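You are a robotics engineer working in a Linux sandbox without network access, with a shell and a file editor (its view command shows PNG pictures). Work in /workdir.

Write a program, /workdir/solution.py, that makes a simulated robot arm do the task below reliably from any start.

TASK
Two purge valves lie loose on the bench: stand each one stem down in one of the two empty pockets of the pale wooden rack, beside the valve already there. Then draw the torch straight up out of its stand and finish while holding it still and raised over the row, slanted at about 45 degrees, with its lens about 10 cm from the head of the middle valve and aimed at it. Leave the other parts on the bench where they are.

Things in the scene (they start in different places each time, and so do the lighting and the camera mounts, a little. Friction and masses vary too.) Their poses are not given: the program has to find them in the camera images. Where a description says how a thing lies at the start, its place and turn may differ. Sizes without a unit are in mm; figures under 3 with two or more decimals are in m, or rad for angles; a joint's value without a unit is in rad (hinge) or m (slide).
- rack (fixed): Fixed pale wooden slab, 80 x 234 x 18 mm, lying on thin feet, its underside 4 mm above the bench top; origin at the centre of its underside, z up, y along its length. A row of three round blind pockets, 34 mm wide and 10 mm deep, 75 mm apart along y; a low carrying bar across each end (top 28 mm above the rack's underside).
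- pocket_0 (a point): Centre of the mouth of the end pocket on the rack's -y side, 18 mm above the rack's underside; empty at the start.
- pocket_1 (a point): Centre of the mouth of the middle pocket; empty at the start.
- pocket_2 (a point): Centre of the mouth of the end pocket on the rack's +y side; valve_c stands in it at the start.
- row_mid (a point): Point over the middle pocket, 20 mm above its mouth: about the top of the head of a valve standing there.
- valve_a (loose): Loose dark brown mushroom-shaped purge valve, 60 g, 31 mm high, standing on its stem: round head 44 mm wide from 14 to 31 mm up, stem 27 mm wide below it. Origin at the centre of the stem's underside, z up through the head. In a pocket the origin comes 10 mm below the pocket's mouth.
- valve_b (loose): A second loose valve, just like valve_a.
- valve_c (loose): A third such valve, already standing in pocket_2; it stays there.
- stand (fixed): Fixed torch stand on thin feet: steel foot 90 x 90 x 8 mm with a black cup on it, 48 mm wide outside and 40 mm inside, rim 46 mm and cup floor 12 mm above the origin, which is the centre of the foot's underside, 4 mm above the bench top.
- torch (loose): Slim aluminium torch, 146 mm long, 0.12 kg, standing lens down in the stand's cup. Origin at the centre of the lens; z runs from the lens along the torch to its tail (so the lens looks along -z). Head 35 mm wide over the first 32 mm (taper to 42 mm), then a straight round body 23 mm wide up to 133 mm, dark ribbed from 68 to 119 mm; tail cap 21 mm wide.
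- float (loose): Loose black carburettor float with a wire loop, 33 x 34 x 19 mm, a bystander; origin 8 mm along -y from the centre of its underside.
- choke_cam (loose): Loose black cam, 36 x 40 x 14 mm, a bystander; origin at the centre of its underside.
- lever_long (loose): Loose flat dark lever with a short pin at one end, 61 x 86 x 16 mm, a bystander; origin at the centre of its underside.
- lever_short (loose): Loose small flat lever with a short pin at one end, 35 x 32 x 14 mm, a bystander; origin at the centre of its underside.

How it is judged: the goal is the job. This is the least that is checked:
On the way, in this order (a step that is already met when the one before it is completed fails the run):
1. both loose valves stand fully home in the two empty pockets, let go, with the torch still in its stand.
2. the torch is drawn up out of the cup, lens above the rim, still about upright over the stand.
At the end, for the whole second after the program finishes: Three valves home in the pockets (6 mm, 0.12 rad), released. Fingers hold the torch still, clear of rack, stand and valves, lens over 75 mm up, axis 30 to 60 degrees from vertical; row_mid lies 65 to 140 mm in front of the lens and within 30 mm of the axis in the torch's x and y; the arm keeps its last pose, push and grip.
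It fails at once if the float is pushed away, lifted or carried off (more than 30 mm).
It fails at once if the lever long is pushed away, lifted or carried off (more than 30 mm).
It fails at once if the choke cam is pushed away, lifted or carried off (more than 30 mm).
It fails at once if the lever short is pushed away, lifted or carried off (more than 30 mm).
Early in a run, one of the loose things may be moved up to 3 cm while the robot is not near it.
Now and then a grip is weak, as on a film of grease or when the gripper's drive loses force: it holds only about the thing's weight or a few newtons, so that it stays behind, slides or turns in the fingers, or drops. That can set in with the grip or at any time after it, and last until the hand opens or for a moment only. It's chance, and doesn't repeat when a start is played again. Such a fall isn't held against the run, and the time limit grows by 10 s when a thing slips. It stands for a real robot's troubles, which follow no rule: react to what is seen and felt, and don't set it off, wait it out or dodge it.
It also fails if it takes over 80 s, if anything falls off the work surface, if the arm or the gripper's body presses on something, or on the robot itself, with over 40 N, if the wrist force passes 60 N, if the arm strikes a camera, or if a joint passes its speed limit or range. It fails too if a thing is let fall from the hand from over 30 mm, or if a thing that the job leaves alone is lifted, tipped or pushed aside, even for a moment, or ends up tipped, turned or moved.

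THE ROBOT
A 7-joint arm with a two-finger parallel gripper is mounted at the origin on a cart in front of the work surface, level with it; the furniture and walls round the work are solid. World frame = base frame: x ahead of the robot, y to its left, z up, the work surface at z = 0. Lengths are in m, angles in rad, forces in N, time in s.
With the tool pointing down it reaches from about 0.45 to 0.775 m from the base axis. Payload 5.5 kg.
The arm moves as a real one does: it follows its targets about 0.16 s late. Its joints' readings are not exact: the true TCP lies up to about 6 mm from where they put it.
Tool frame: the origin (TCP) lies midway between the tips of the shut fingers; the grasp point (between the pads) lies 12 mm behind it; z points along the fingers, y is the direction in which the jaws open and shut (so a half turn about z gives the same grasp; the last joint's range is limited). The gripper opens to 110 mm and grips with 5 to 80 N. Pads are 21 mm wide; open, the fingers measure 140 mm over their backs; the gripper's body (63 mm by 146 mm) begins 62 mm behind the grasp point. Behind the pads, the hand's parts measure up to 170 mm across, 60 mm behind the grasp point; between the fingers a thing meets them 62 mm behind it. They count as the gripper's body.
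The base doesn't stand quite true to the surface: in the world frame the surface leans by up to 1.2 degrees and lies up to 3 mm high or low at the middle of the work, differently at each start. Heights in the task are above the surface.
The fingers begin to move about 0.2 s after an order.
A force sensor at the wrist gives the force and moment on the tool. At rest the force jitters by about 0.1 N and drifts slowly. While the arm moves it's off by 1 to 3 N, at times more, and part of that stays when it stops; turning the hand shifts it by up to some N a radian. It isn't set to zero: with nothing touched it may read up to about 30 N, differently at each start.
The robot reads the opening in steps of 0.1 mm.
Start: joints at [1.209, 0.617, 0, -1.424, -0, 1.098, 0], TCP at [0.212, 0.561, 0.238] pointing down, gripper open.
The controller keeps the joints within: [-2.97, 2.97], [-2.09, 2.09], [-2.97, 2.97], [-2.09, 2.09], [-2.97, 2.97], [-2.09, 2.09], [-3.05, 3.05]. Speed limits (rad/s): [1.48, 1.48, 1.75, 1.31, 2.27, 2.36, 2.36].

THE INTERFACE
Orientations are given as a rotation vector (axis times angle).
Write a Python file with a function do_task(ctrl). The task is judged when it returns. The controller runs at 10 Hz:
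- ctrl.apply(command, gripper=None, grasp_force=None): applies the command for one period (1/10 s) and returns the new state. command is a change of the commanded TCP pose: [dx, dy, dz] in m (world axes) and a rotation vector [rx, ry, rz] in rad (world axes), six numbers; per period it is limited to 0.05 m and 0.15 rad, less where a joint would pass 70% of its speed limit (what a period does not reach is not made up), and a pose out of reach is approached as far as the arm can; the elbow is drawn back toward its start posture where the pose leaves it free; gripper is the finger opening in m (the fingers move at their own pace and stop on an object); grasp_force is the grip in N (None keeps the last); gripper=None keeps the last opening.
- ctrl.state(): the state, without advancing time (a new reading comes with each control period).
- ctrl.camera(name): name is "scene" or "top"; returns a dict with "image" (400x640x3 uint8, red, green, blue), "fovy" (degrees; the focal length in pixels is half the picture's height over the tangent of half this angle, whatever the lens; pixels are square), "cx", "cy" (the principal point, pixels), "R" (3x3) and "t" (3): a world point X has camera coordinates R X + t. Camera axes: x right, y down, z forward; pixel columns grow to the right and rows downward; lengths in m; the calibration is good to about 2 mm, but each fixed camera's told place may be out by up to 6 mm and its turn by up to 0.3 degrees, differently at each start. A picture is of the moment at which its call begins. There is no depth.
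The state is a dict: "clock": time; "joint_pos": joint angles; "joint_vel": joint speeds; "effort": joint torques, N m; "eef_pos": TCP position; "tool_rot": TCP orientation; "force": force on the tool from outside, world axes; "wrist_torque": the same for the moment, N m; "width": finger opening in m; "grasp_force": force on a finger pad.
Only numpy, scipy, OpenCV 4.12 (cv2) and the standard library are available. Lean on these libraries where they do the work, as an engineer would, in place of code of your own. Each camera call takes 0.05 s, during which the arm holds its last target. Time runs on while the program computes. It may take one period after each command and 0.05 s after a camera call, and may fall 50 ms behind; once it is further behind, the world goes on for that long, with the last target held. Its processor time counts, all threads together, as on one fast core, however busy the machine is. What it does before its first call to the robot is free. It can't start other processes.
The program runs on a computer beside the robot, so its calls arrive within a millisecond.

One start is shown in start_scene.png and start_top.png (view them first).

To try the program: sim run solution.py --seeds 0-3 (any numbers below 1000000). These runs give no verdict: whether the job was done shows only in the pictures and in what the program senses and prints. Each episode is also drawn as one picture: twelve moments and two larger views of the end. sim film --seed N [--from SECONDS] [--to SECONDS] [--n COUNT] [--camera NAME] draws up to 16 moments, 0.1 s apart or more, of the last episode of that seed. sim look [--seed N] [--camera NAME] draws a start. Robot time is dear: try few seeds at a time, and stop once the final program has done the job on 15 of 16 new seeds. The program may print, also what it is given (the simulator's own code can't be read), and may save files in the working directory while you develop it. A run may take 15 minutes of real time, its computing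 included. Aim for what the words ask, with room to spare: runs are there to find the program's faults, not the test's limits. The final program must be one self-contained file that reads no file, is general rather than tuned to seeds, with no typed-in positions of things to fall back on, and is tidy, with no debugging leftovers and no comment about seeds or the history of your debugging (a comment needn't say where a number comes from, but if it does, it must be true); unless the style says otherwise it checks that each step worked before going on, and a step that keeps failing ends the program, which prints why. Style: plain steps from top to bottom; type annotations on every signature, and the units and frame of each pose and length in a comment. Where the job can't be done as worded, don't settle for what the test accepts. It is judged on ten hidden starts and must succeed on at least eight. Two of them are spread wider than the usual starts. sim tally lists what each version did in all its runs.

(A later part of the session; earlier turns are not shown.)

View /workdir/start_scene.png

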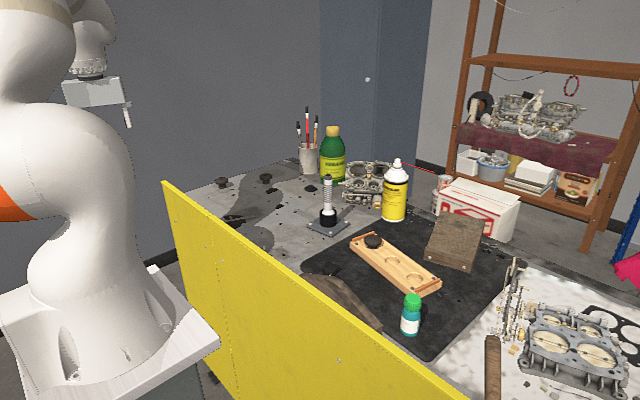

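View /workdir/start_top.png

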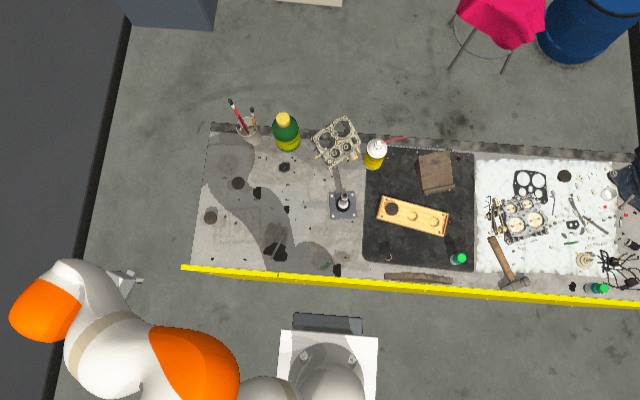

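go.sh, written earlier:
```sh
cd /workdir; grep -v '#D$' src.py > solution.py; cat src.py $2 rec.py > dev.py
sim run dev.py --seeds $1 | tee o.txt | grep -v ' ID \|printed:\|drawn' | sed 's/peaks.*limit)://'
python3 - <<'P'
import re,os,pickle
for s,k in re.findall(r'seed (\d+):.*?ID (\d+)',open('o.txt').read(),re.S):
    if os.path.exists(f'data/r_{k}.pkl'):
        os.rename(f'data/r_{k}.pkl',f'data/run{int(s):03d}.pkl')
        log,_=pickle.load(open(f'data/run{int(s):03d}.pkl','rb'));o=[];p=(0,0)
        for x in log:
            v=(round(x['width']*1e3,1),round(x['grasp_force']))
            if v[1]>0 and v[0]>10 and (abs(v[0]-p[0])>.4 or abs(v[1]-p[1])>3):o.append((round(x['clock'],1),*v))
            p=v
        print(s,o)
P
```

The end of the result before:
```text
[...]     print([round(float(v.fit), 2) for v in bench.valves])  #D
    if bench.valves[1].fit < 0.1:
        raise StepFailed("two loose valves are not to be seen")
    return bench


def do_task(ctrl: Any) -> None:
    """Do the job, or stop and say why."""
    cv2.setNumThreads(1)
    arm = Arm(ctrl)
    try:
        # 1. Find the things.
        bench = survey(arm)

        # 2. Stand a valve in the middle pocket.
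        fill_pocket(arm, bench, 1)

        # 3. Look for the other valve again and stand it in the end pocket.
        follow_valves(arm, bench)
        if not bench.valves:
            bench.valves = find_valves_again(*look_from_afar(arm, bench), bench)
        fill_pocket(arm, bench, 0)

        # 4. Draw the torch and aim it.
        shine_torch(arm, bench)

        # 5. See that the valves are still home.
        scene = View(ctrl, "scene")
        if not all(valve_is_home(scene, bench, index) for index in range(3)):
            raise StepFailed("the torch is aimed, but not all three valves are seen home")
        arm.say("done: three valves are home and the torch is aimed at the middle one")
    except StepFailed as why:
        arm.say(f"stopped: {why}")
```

```bash
cd /workdir && sed -n 325,378p src.py; sed -n 908,928p src.py; cat go.sh tf.py; ls data | tr '\n' ' '; cat pl.py
```

```bash
cd /workdir && sim look --seed 2003 --camera scene; sim look --seed 2003 --camera top; cat tv3.py
```

```text
            box(middle, rot, (-0.035, -0.117, 0.0), (0.035, -0.110, 0.010))]
    pixels, normals = outline(view, wood, valve_parts(middle + POCKET_PITCH * row - POCKET_DEPTH * UP))
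    feature = -warmth(view.image)
    shift, fit = match_hollow(feature, pixels, normals, reach, 30.0)
    if fit < 0.25:
        raise StepFailed("the rack's outline is not clear in the picture")

    # An affine warp of the outline takes up the bench's lean and the camera's errors.
    centre = view.project(middle)
    basis = np.column_stack([np.ones(len(pixels)), (pixels - centre) / 40])
    design = np.hstack([basis * normals[:, :1], basis * normals[:, 1:]])
    warp = np.array([shift[0], 0, 0, shift[1], 0, 0])
    prior = np.diag([0, 0.5, 0.5, 0, 0.5, 0.5])
    for span in (3.0, 2.0, 1.5, 1.5):
        offsets = np.arange(-span, span + 0.01, 0.1)
        moved = pixels + basis @ warp.reshape(2, 3).T
        steps = edge_steps(feature, moved + offsets[:, None, None] * normals, normals)
        crest = np.maximum(steps - 0.6 * steps.max(axis=0), 0) + 1e-6
        miss = offsets @ crest / crest.sum(axis=0)
        weight = np.clip(steps.max(axis=0) / 30, 0, 1) / (1 + (3 * miss / span) ** 2)
        warp += np.linalg.solve(design.T * weight @ design + prior, design.T @ (weight * miss) - prior @ warp)
    mouths = view.project(middle + np.outer([-1, 0, 1], POCKET_PITCH * row))
    mouths += np.column_stack([np.ones(3), (mouths - centre) / 40]) @ warp.reshape(2, 3).T
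    return np.array([view.at_height(mouth, RACK_TOP) for mouth in mouths])


def find_pockets(top: View, scene: View) -> tuple[Array, Array]:
    """Mouths of pockets 0, 1 and 2 as the top and as the scene camera place them (world frame, m)."""
    cell = 0.005
    plan, points = top.plan(RACK_TOP, cell)
    red, blue = plan[..., 0], plan[..., 2]
    wood = ((red - blue > 0.2 * red) & (blue > 0.35 * red)) * np.clip(red / 200, 0, 1)
    score, headings = best_strips(wood, cell, 0.117, 0.040)
    peak = peaks(score, 1, 1)[0]
    if score[peak] < 0.25:
        raise StepFailed("the rack is not in the top picture")
    middle, heading = points[peak], headings[peak]
    ends = [brightness(top.colour(middle + 0.02 * UP + side * POCKET_PITCH * flat(heading), 0.012)) for side in (-1, 1)]
    if ends[0] < ends[1]:  # pocket 2 is at the end that holds a dark valve
        heading += np.pi
    for _ in range(2):
        pockets = fit_rack(top, middle, heading, 2.0)
        middle, heading = pockets[1], azimuth(pockets[2] - pockets[0])
    return pockets, fit_rack(scene, middle, heading, 9.0)


def find_stand(top: View) -> Array:
    """The point of the bench under the stand's middle (world frame, m): four white screws round a black cup."""
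    cell = 0.003
    plan, points = top.plan(STAND_PLATE_TOP, cell)
    light = brightness(plan)
    spots = np.clip(cv2.morphologyEx(plan.min(axis=-1), cv2.MORPH_TOPHAT, np.ones((6, 6))) / 70, 0, 1)
    spots = cv2.GaussianBlur(spots, (0, 0), 0.7)
    busy = np.clip(cv2.morphologyEx(light, cv2.MORPH_GRADIENT, np.ones((2, 2))) / 40, 0, 1)
            raise StepFailed("the rack was not felt under the valve")
        arm.move(np.r_[arm.tcp[:2], level])
        stem, slid = stem_on_rack(arm, bench)
        print(f"  rack level {level * 1e3:.1f} expected {spot[2] * 1e3:.1f} slid {slid * 1e3:.1f} push {push.round(1)}")  #D
        if slid < 0.009:
            break
        arm.say("the valve slid up in the fingers, so it is gripped anew")
        arm.open(RELEASE_OPENING)
        arm.move(arm.tcp + min(slid, VALVE_HANG) * UP)
        grip_valve(arm)
        arm.move(arm.tcp + 0.003 * UP)
    else:
        raise StepFailed("the valve keeps sliding in the fingers")

    goal = arm.tcp + (-beside if stem is None else (bench.scene_pockets[index] - stem) * LEVEL)
    print(f"  correction {((goal - arm.tcp + beside) * 1e3).round(1)} yaw {np.degrees(yaw):.0f}")  #D
    sink_valve(arm, goal, sight)
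    if arm.state["width"] > arm.held_width - 0.001 and abs(slid) < 0.006:  # it sat in the fingers as it was gripped
        bench.felt.append((pocket, np.r_[arm.tcp[:2], level - VALVE_HANG]))
    arm.open(RELEASE_OPENING)
    arm.move(np.r_[arm.tcp[:2], TRAVEL_Z], settle=False)
cd /workdir; grep -v '#D$' src.py > solution.py; cat src.py $2 rec.py > dev.py
sim run dev.py --seeds $1 | tee o.txt | grep -v ' ID \|printed:\|drawn' | sed 's/peaks.*limit)://'
python3 - <<'P'
import re,os,pickle
for s,k in re.findall(r'seed (\d+):.*?ID (\d+)',open('o.txt').read(),re.S):
    if os.path.exists(f'data/r_{k}.pkl'):
        os.rename(f'data/r_{k}.pkl',f'data/run{int(s):03d}.pkl')
        log,_=pickle.load(open(f'data/run{int(s):03d}.pkl','rb'));o=[];p=(0,0)
        for x in log:
            v=(round(x['width']*1e3,1),round(x['grasp_force']))
            if v[1]>0 and v[0]>10 and (abs(v[0]-p[0])>.4 or abs(v[1]-p[1])>3):o.append((round(x['clock'],1),*v))
            p=v
        print(s,o)
P
from src import *
import src,pickle,io,contextlib
np.set_printoptions(precision=2,suppress=True,linewidth=220)
class C:
    def __init__(s,d,st=None): s.d=d;s.st=st
    def camera(s,n): return s.d[n]
    def state(s): return s.st
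def get(k):
    log,ims=pickle.load(open('data/%s.pkl'%k,'rb'))
    b=survey(Arm(C({i[0]:i[2] for i in ims[:2]},log[0])));A=[i for i in ims if 'afar' in i[1]]
    return b,[(View(C({'top':A[j][2]}),'top'),View(C({'scene':A[j+1][2]}),'scene')) for j in range(0,len(A),2)]
def ov(v,px,z=12,h=16):
    o=px.mean(0).astype(int)-h;im=cv2.resize(v.image[o[1]:o[1]+2*h,o[0]:o[0]+2*h],(384,384),interpolation=cv2.INTER_CUBIC);z=192/h
    for p in px: cv2.circle(im,tuple(((p-o+.5)*z).astype(int)),2,(255,0,0),-1)
    return im
if __name__=='__main__':
  b,V=get('lay8');L=[]
  for (t,s),spot,tr in zip(V,([.525,.305,.024],[.549,.311,.024]),(105,135)):
    for el in (.2,.35,.5):
        T=[];S=[]
        for a in range(0,360,15):
            ax=np.cos(el)*flat(np.radians(a))+np.sin(el)*UP;v=fit_valve(t,s,b.pockets,np.array(spot),ax,3.,b.scene_shift());T.append(v.fit/np.sqrt(v.side_fit));S.append(v.side_fit)
            if el==.35 and a in(tr,225):
                L+=[ov(t,outline(t,valve_parts(v.origin,ax))[0]),ov(s,outline(s,valve_parts(v.origin,ax))[0]+v.shift)]
        print(el,np.array(T));print('   ',np.array(S))
  cv2.imwrite('v0.png',np.vstack([np.hstack(L[:4]),np.hstack(L[4:])])[...,::-1].clip(0,255).astype('u1'))
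ex.pkl lay7.pkl lay8.pkl run000.pkl run001.pkl run003.pkl run004.pkl run005.pkl run006.pkl run007.pkl run008.pkl run015.pkl run016.pkl run019.pkl run020.pkl run023.pkl run100.pkl run101.pkl run102.pkl run103.pkl run104.pkl run105.pkl run106.pkl run107.pkl run108.pkl s000.pkl s001.pkl s002.pkl s003.pkl s004.pkl s005.pkl s006.pkl s007.pkl s008.pkl s009.pkl s010.pkl s011.pkl s012.pkl s013.pkl s014.pkl s015.pkl s016.pkl s017.pkl s018.pkl s019.pkl s020.pkl s021.pkl s022.pkl s023.pkl import pickle,numpy as np,sys
np.set_printoptions(precision=2,suppress=True,linewidth=220)
log,ims=pickle.load(open('data/run%03d.pkl'%int(sys.argv[1]),'rb'))
for s in log[::int(sys.argv[4]) if len(sys.argv)>4 else 1]:
  if float(sys.argv[2])<=s['clock']<=float(sys.argv[3]): print('%.2f'%s['clock'],(s['eef_pos']*1e3).round(1),s['force'].round(1),round(s['width'],4),round(s['grasp_force'],1),s['joint_pos'].round(2),np.abs(s['joint_vel']).max().round(3),(s['cmd']*1e3).round(1))
```

```text
picture: /workdir/pics/look_4.png
picture: /workdir/pics/look_5.png
from src import *
import glob,pickle,time,io,contextlib
class C:
    def __init__(s,f): s.d=pickle.load(open(f,'rb'));s.k=0
    def camera(s,n): return s.d['cams'][n][s.k]
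    def state(s): return s.d['state']
cv2.setNumThreads(1)
for f in sorted(glob.glob('data/s*.pkl')):
    c=C(f);a=Arm(c)
    with contextlib.redirect_stdout(io.StringIO()) as o:
        b=survey(a);c.k=1;t,s=View(c,'top'),View(c,'scene');t0=time.time();v=find_valves_again(t,s,b);t1=time.time();ic=torch_in_cup(s,b)
        al=find_standing_valves(t,s,b);h=valve_is_home(s,b,2),valve_is_home(s,b,1)
    L=o.getvalue().split('\n')
    print(f[6:9],np.round([x.fit for x in al[:3]],2),[(round(x.axis[2],1),round(float(x.fit),2)) for x in v].__repr__().replace('np.float64',''),'%.2f'%(t1-t0),L[-4:-1],ic,h[0],h[1])
```

View /workdir/pics/look_4.png

View /workdir/pics/look_5.png

```bash
cd /workdir && cat > tv5.py <<'E'
from src import *
import glob,pickle,time,io,contextlib
np.set_printoptions(precision=2,suppress=True,linewidth=220)
from tf import get
class C:
    def __init__(s,f): s.d=pickle.load(open(f,'rb'));s.k=0
    def camera(s,n): return s.d['cams'][n][s.k]
    def state(s): return s.d['state']
def show(n,b):
    o=[]
    for v in b.valves:
        cup=rings(b.stand,UP,[(0.004,0.024),(CUP_RIM,0.024)])
        a=len(outline(b.scene,valve_parts(v.origin))[0]);h=len(outline(b.scene,valve_parts(v.origin),[cup,*torch_parts(b.stand+CUP_FLOOR*UP,UP)])[0])
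        o.append('d%s sf %.2f fit %.2f vis %.2f'%((v.shift-b.scene_shift()).round(1),v.side_fit,v.fit,h/a))
    print(n,b.scene_shift().round(1),o)
for f in sorted(glob.glob('data/s*.pkl')):
    with contextlib.redirect_stdout(io.StringIO()): b=survey(Arm(C(f)))
    show(f,b)
for f in sorted(glob.glob('data/run???.pkl'))[-9:]+glob.glob('data/run????.pkl'):
    with contextlib.redirect_stdout(io.StringIO()): b=get(f[5:-4])[0]
    show(f,b)
E
python3 tv5.py
```

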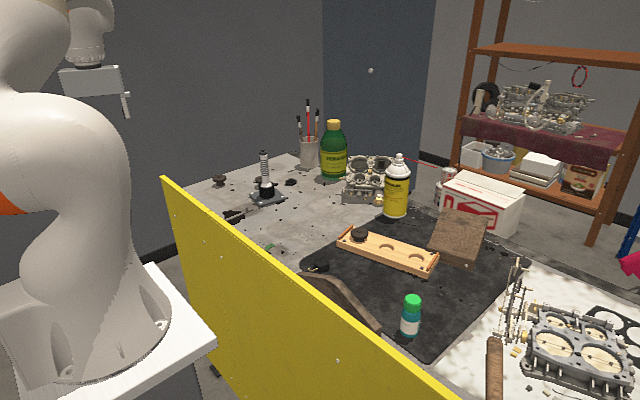

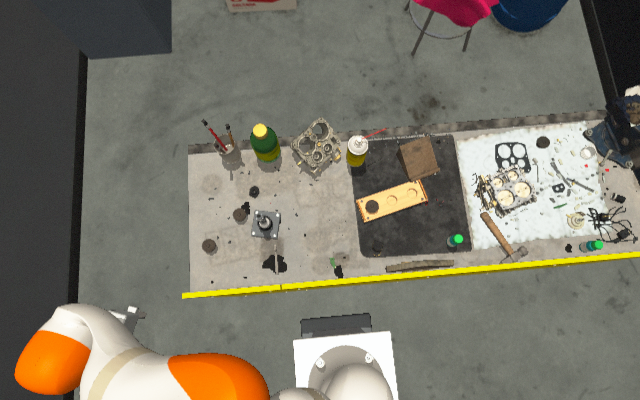

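```text
data/s000.pkl [-1.1 -2. ] ['d[-0.3 -1.1] sf 0.88 fit 0.67 vis 1.00', 'd[ 0.1 -0.4] sf 0.78 fit 0.62 vis 1.00']
data/s001.pkl [4.4 0.6] ['d[-0.9 -0.6] sf 0.94 fit 0.88 vis 1.00', 'd[-1.4 -0.9] sf 0.95 fit 0.87 vis 1.00']
data/s002.pkl [-2.9  0.4] ['d[ 0.  -1.6] sf 0.94 fit 0.72 vis 1.00', 'd[ 0.  -1.7] sf 0.74 fit 0.59 vis 1.00']
data/s003.pkl [-2.1  1. ] ['d[0.7 0.2] sf 0.94 fit 0.88 vis 1.00', 'd[ 0.8 -1.1] sf 0.93 fit 0.85 vis 1.00']
data/s004.pkl [-0.1 -0.9] ['d[-0.3  0.1] sf 0.89 fit 0.91 vis 1.00', 'd[-1.   0.1] sf 0.69 fit 0.79 vis 1.00']
data/s005.pkl [1.2 1.5] ['d[-1.8 -2.4] sf 0.97 fit 0.95 vis 1.00', 'd[-1.7 -2.1] sf 0.97 fit 0.93 vis 1.00']
data/s006.pkl [-1.3 -2.1] ['d[0.7 0.1] sf 0.93 fit 0.83 vis 1.00', 'd[ 0.7 -0.6] sf 0.91 fit 0.80 vis 1.00']
data/s007.pkl [-0.9  2.2] ['d[ 0.1 -3.2] sf 0.91 fit 0.80 vis 1.00', 'd[ 0.9 -2.8] sf 0.82 fit 0.64 vis 1.00']
data/s008.pkl [ 0.7 -0.7] ['d[0.1 0.1] sf 0.88 fit 0.85 vis 1.00', 'd[0.2 0.7] sf 0.68 fit 0.76 vis 1.00']
data/s009.pkl [-2.9  0.2] ['d[-0.2 -0.9] sf 0.91 fit 0.82 vis 1.00', 'd[-0.4 -1.1] sf 0.69 fit 0.69 vis 1.00']
data/s010.pkl [ 0.2 -2.3] ['d[-0.  -0.8] sf 0.84 fit 0.80 vis 1.00', 'd[-0.  -0.4] sf 0.81 fit 0.77 vis 1.00']
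data/s011.pkl [0.8 1.5] ['d[-0.4  0.2] sf 0.82 fit 0.84 vis 1.00', 'd[-0.5  0.8] sf 0.86 fit 0.66 vis 1.00']
data/s012.pkl [1.4 0.2] ['d[-0.4  1.5] sf 0.85 fit 0.87 vis 1.00', 'd[-0.3  1.8] sf 0.79 fit 0.83 vis 1.00']
data/s013.pkl [-1.3  1. ] ['d[-0.3 -1.8] sf 0.95 fit 0.81 vis 1.00', 'd[-0.1 -1.2] sf 0.88 fit 0.66 vis 1.00']
data/s014.pkl [ 0.1 -0.8] ['d[-0.1  0.5] sf 0.87 fit 0.87 vis 1.00', 'd[-0.5  0.8] sf 0.77 fit 0.82 vis 1.00']
data/s015.pkl [2.1 0.3] ['d[-0.2 -0.8] sf 0.96 fit 0.90 vis 1.00', 'd[-0.1 -0.9] sf 0.96 fit 0.87 vis 1.00']
data/s016.pkl [-2.5 -4.1] ['d[3.6 2.7] sf 0.93 fit 0.81 vis 1.00', 'd[3.5 2. ] sf 0.76 fit 0.64 vis 1.00']
data/s017.pkl [ 0.5 -1.7] ['d[ 0.3 -0.9] sf 0.84 fit 0.71 vis 1.00', 'd[ 0.5 -0.8] sf 0.91 fit 0.71 vis 1.00']
data/s018.pkl [3.2 1.5] ['d[-1.8 -2. ] sf 0.93 fit 0.88 vis 1.00', 'd[-1.8 -1.7] sf 0.88 fit 0.76 vis 1.00']
data/s019.pkl [-1.   4.3] ['d[-1.2 -2.5] sf 0.94 fit 0.76 vis 1.00', 'd[-0.6 -3.6] sf 0.48 fit 0.53 vis 0.36']
data/s020.pkl [-1.8 -3.4] ['d[2.5 3.1] sf 0.88 fit 0.56 vis 1.00', 'd[2.6 3.1] sf 0.68 fit 0.46 vis 1.00']
data/s021.pkl [-0.6 -1.6] ['d[ 0.1 -0.2] sf 0.97 fit 0.72 vis 1.00', 'd[0.5 0.1] sf 0.97 fit 0.67 vis 1.00']
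data/s022.pkl [-1.7  1.4] ['d[0.7 0.7] sf 0.90 fit 0.85 vis 1.00', 'd[-0.1 -0.2] sf 0.89 fit 0.75 vis 1.00']
data/s023.pkl [-1.7 -1.6] ['d[-0.3  0.9] sf 0.78 fit 0.60 vis 1.00', 'd[-0.1  0.9] sf 0.76 fit 0.60 vis 1.00']
data/run100.pkl [ 0.6 -2.3] ['d[0.4 0.1] sf 0.96 fit 0.57 vis 1.00', 'd[0.6 0.1] sf 0.86 fit 0.42 vis 1.00']
data/run101.pkl [-1.9  0.4] ['d[1.5 1.7] sf 0.92 fit 0.90 vis 1.00', 'd[0.7 0.7] sf 0.73 fit 0.82 vis 1.00']
data/run102.pkl [-1.3  1.4] ['d[-0.6 -1.2] sf 0.86 fit 0.55 vis 1.00', 'd[-0.5 -0.7] sf 0.92 fit 0.48 vis 1.00']
data/run103.pkl [4.9 5.6] ['d[-3.5 -2.3] sf 0.96 fit 0.85 vis 1.00', 'd[-2.8 -2.6] sf 0.92 fit 0.72 vis 0.71']
data/run104.pkl [1.9 1. ] ['d[ 0.5 -0.9] sf 0.94 fit 0.87 vis 1.00', 'd[ 0.6 -1.2] sf 0.91 fit 0.87 vis 1.00']
data/run105.pkl [ 0.1 -0.2] ['d[-0.8  0.2] sf 0.90 fit 0.85 vis 1.00', 'd[-2.   0.2] sf 0.88 fit 0.79 vis 1.00']
data/run106.pkl [ 0.3 -1.2] ['d[-1.3 -1. ] sf 0.96 fit 0.79 vis 1.00', 'd[-0.6 -0.9] sf 0.94 fit 0.56 vis 1.00']
data/run107.pkl [-0.2  1. ] ['d[0.4 0.2] sf 0.96 fit 0.93 vis 1.00', 'd[ 0.5 -0.1] sf 0.95 fit 0.88 vis 1.00']
data/run108.pkl [-1.5 -0.3] ['d[ 0.3 -0.8] sf 0.95 fit 0.78 vis 1.00', 'd[ 0.4 -0.8] sf 0.73 fit 0.63 vis 1.00']
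```

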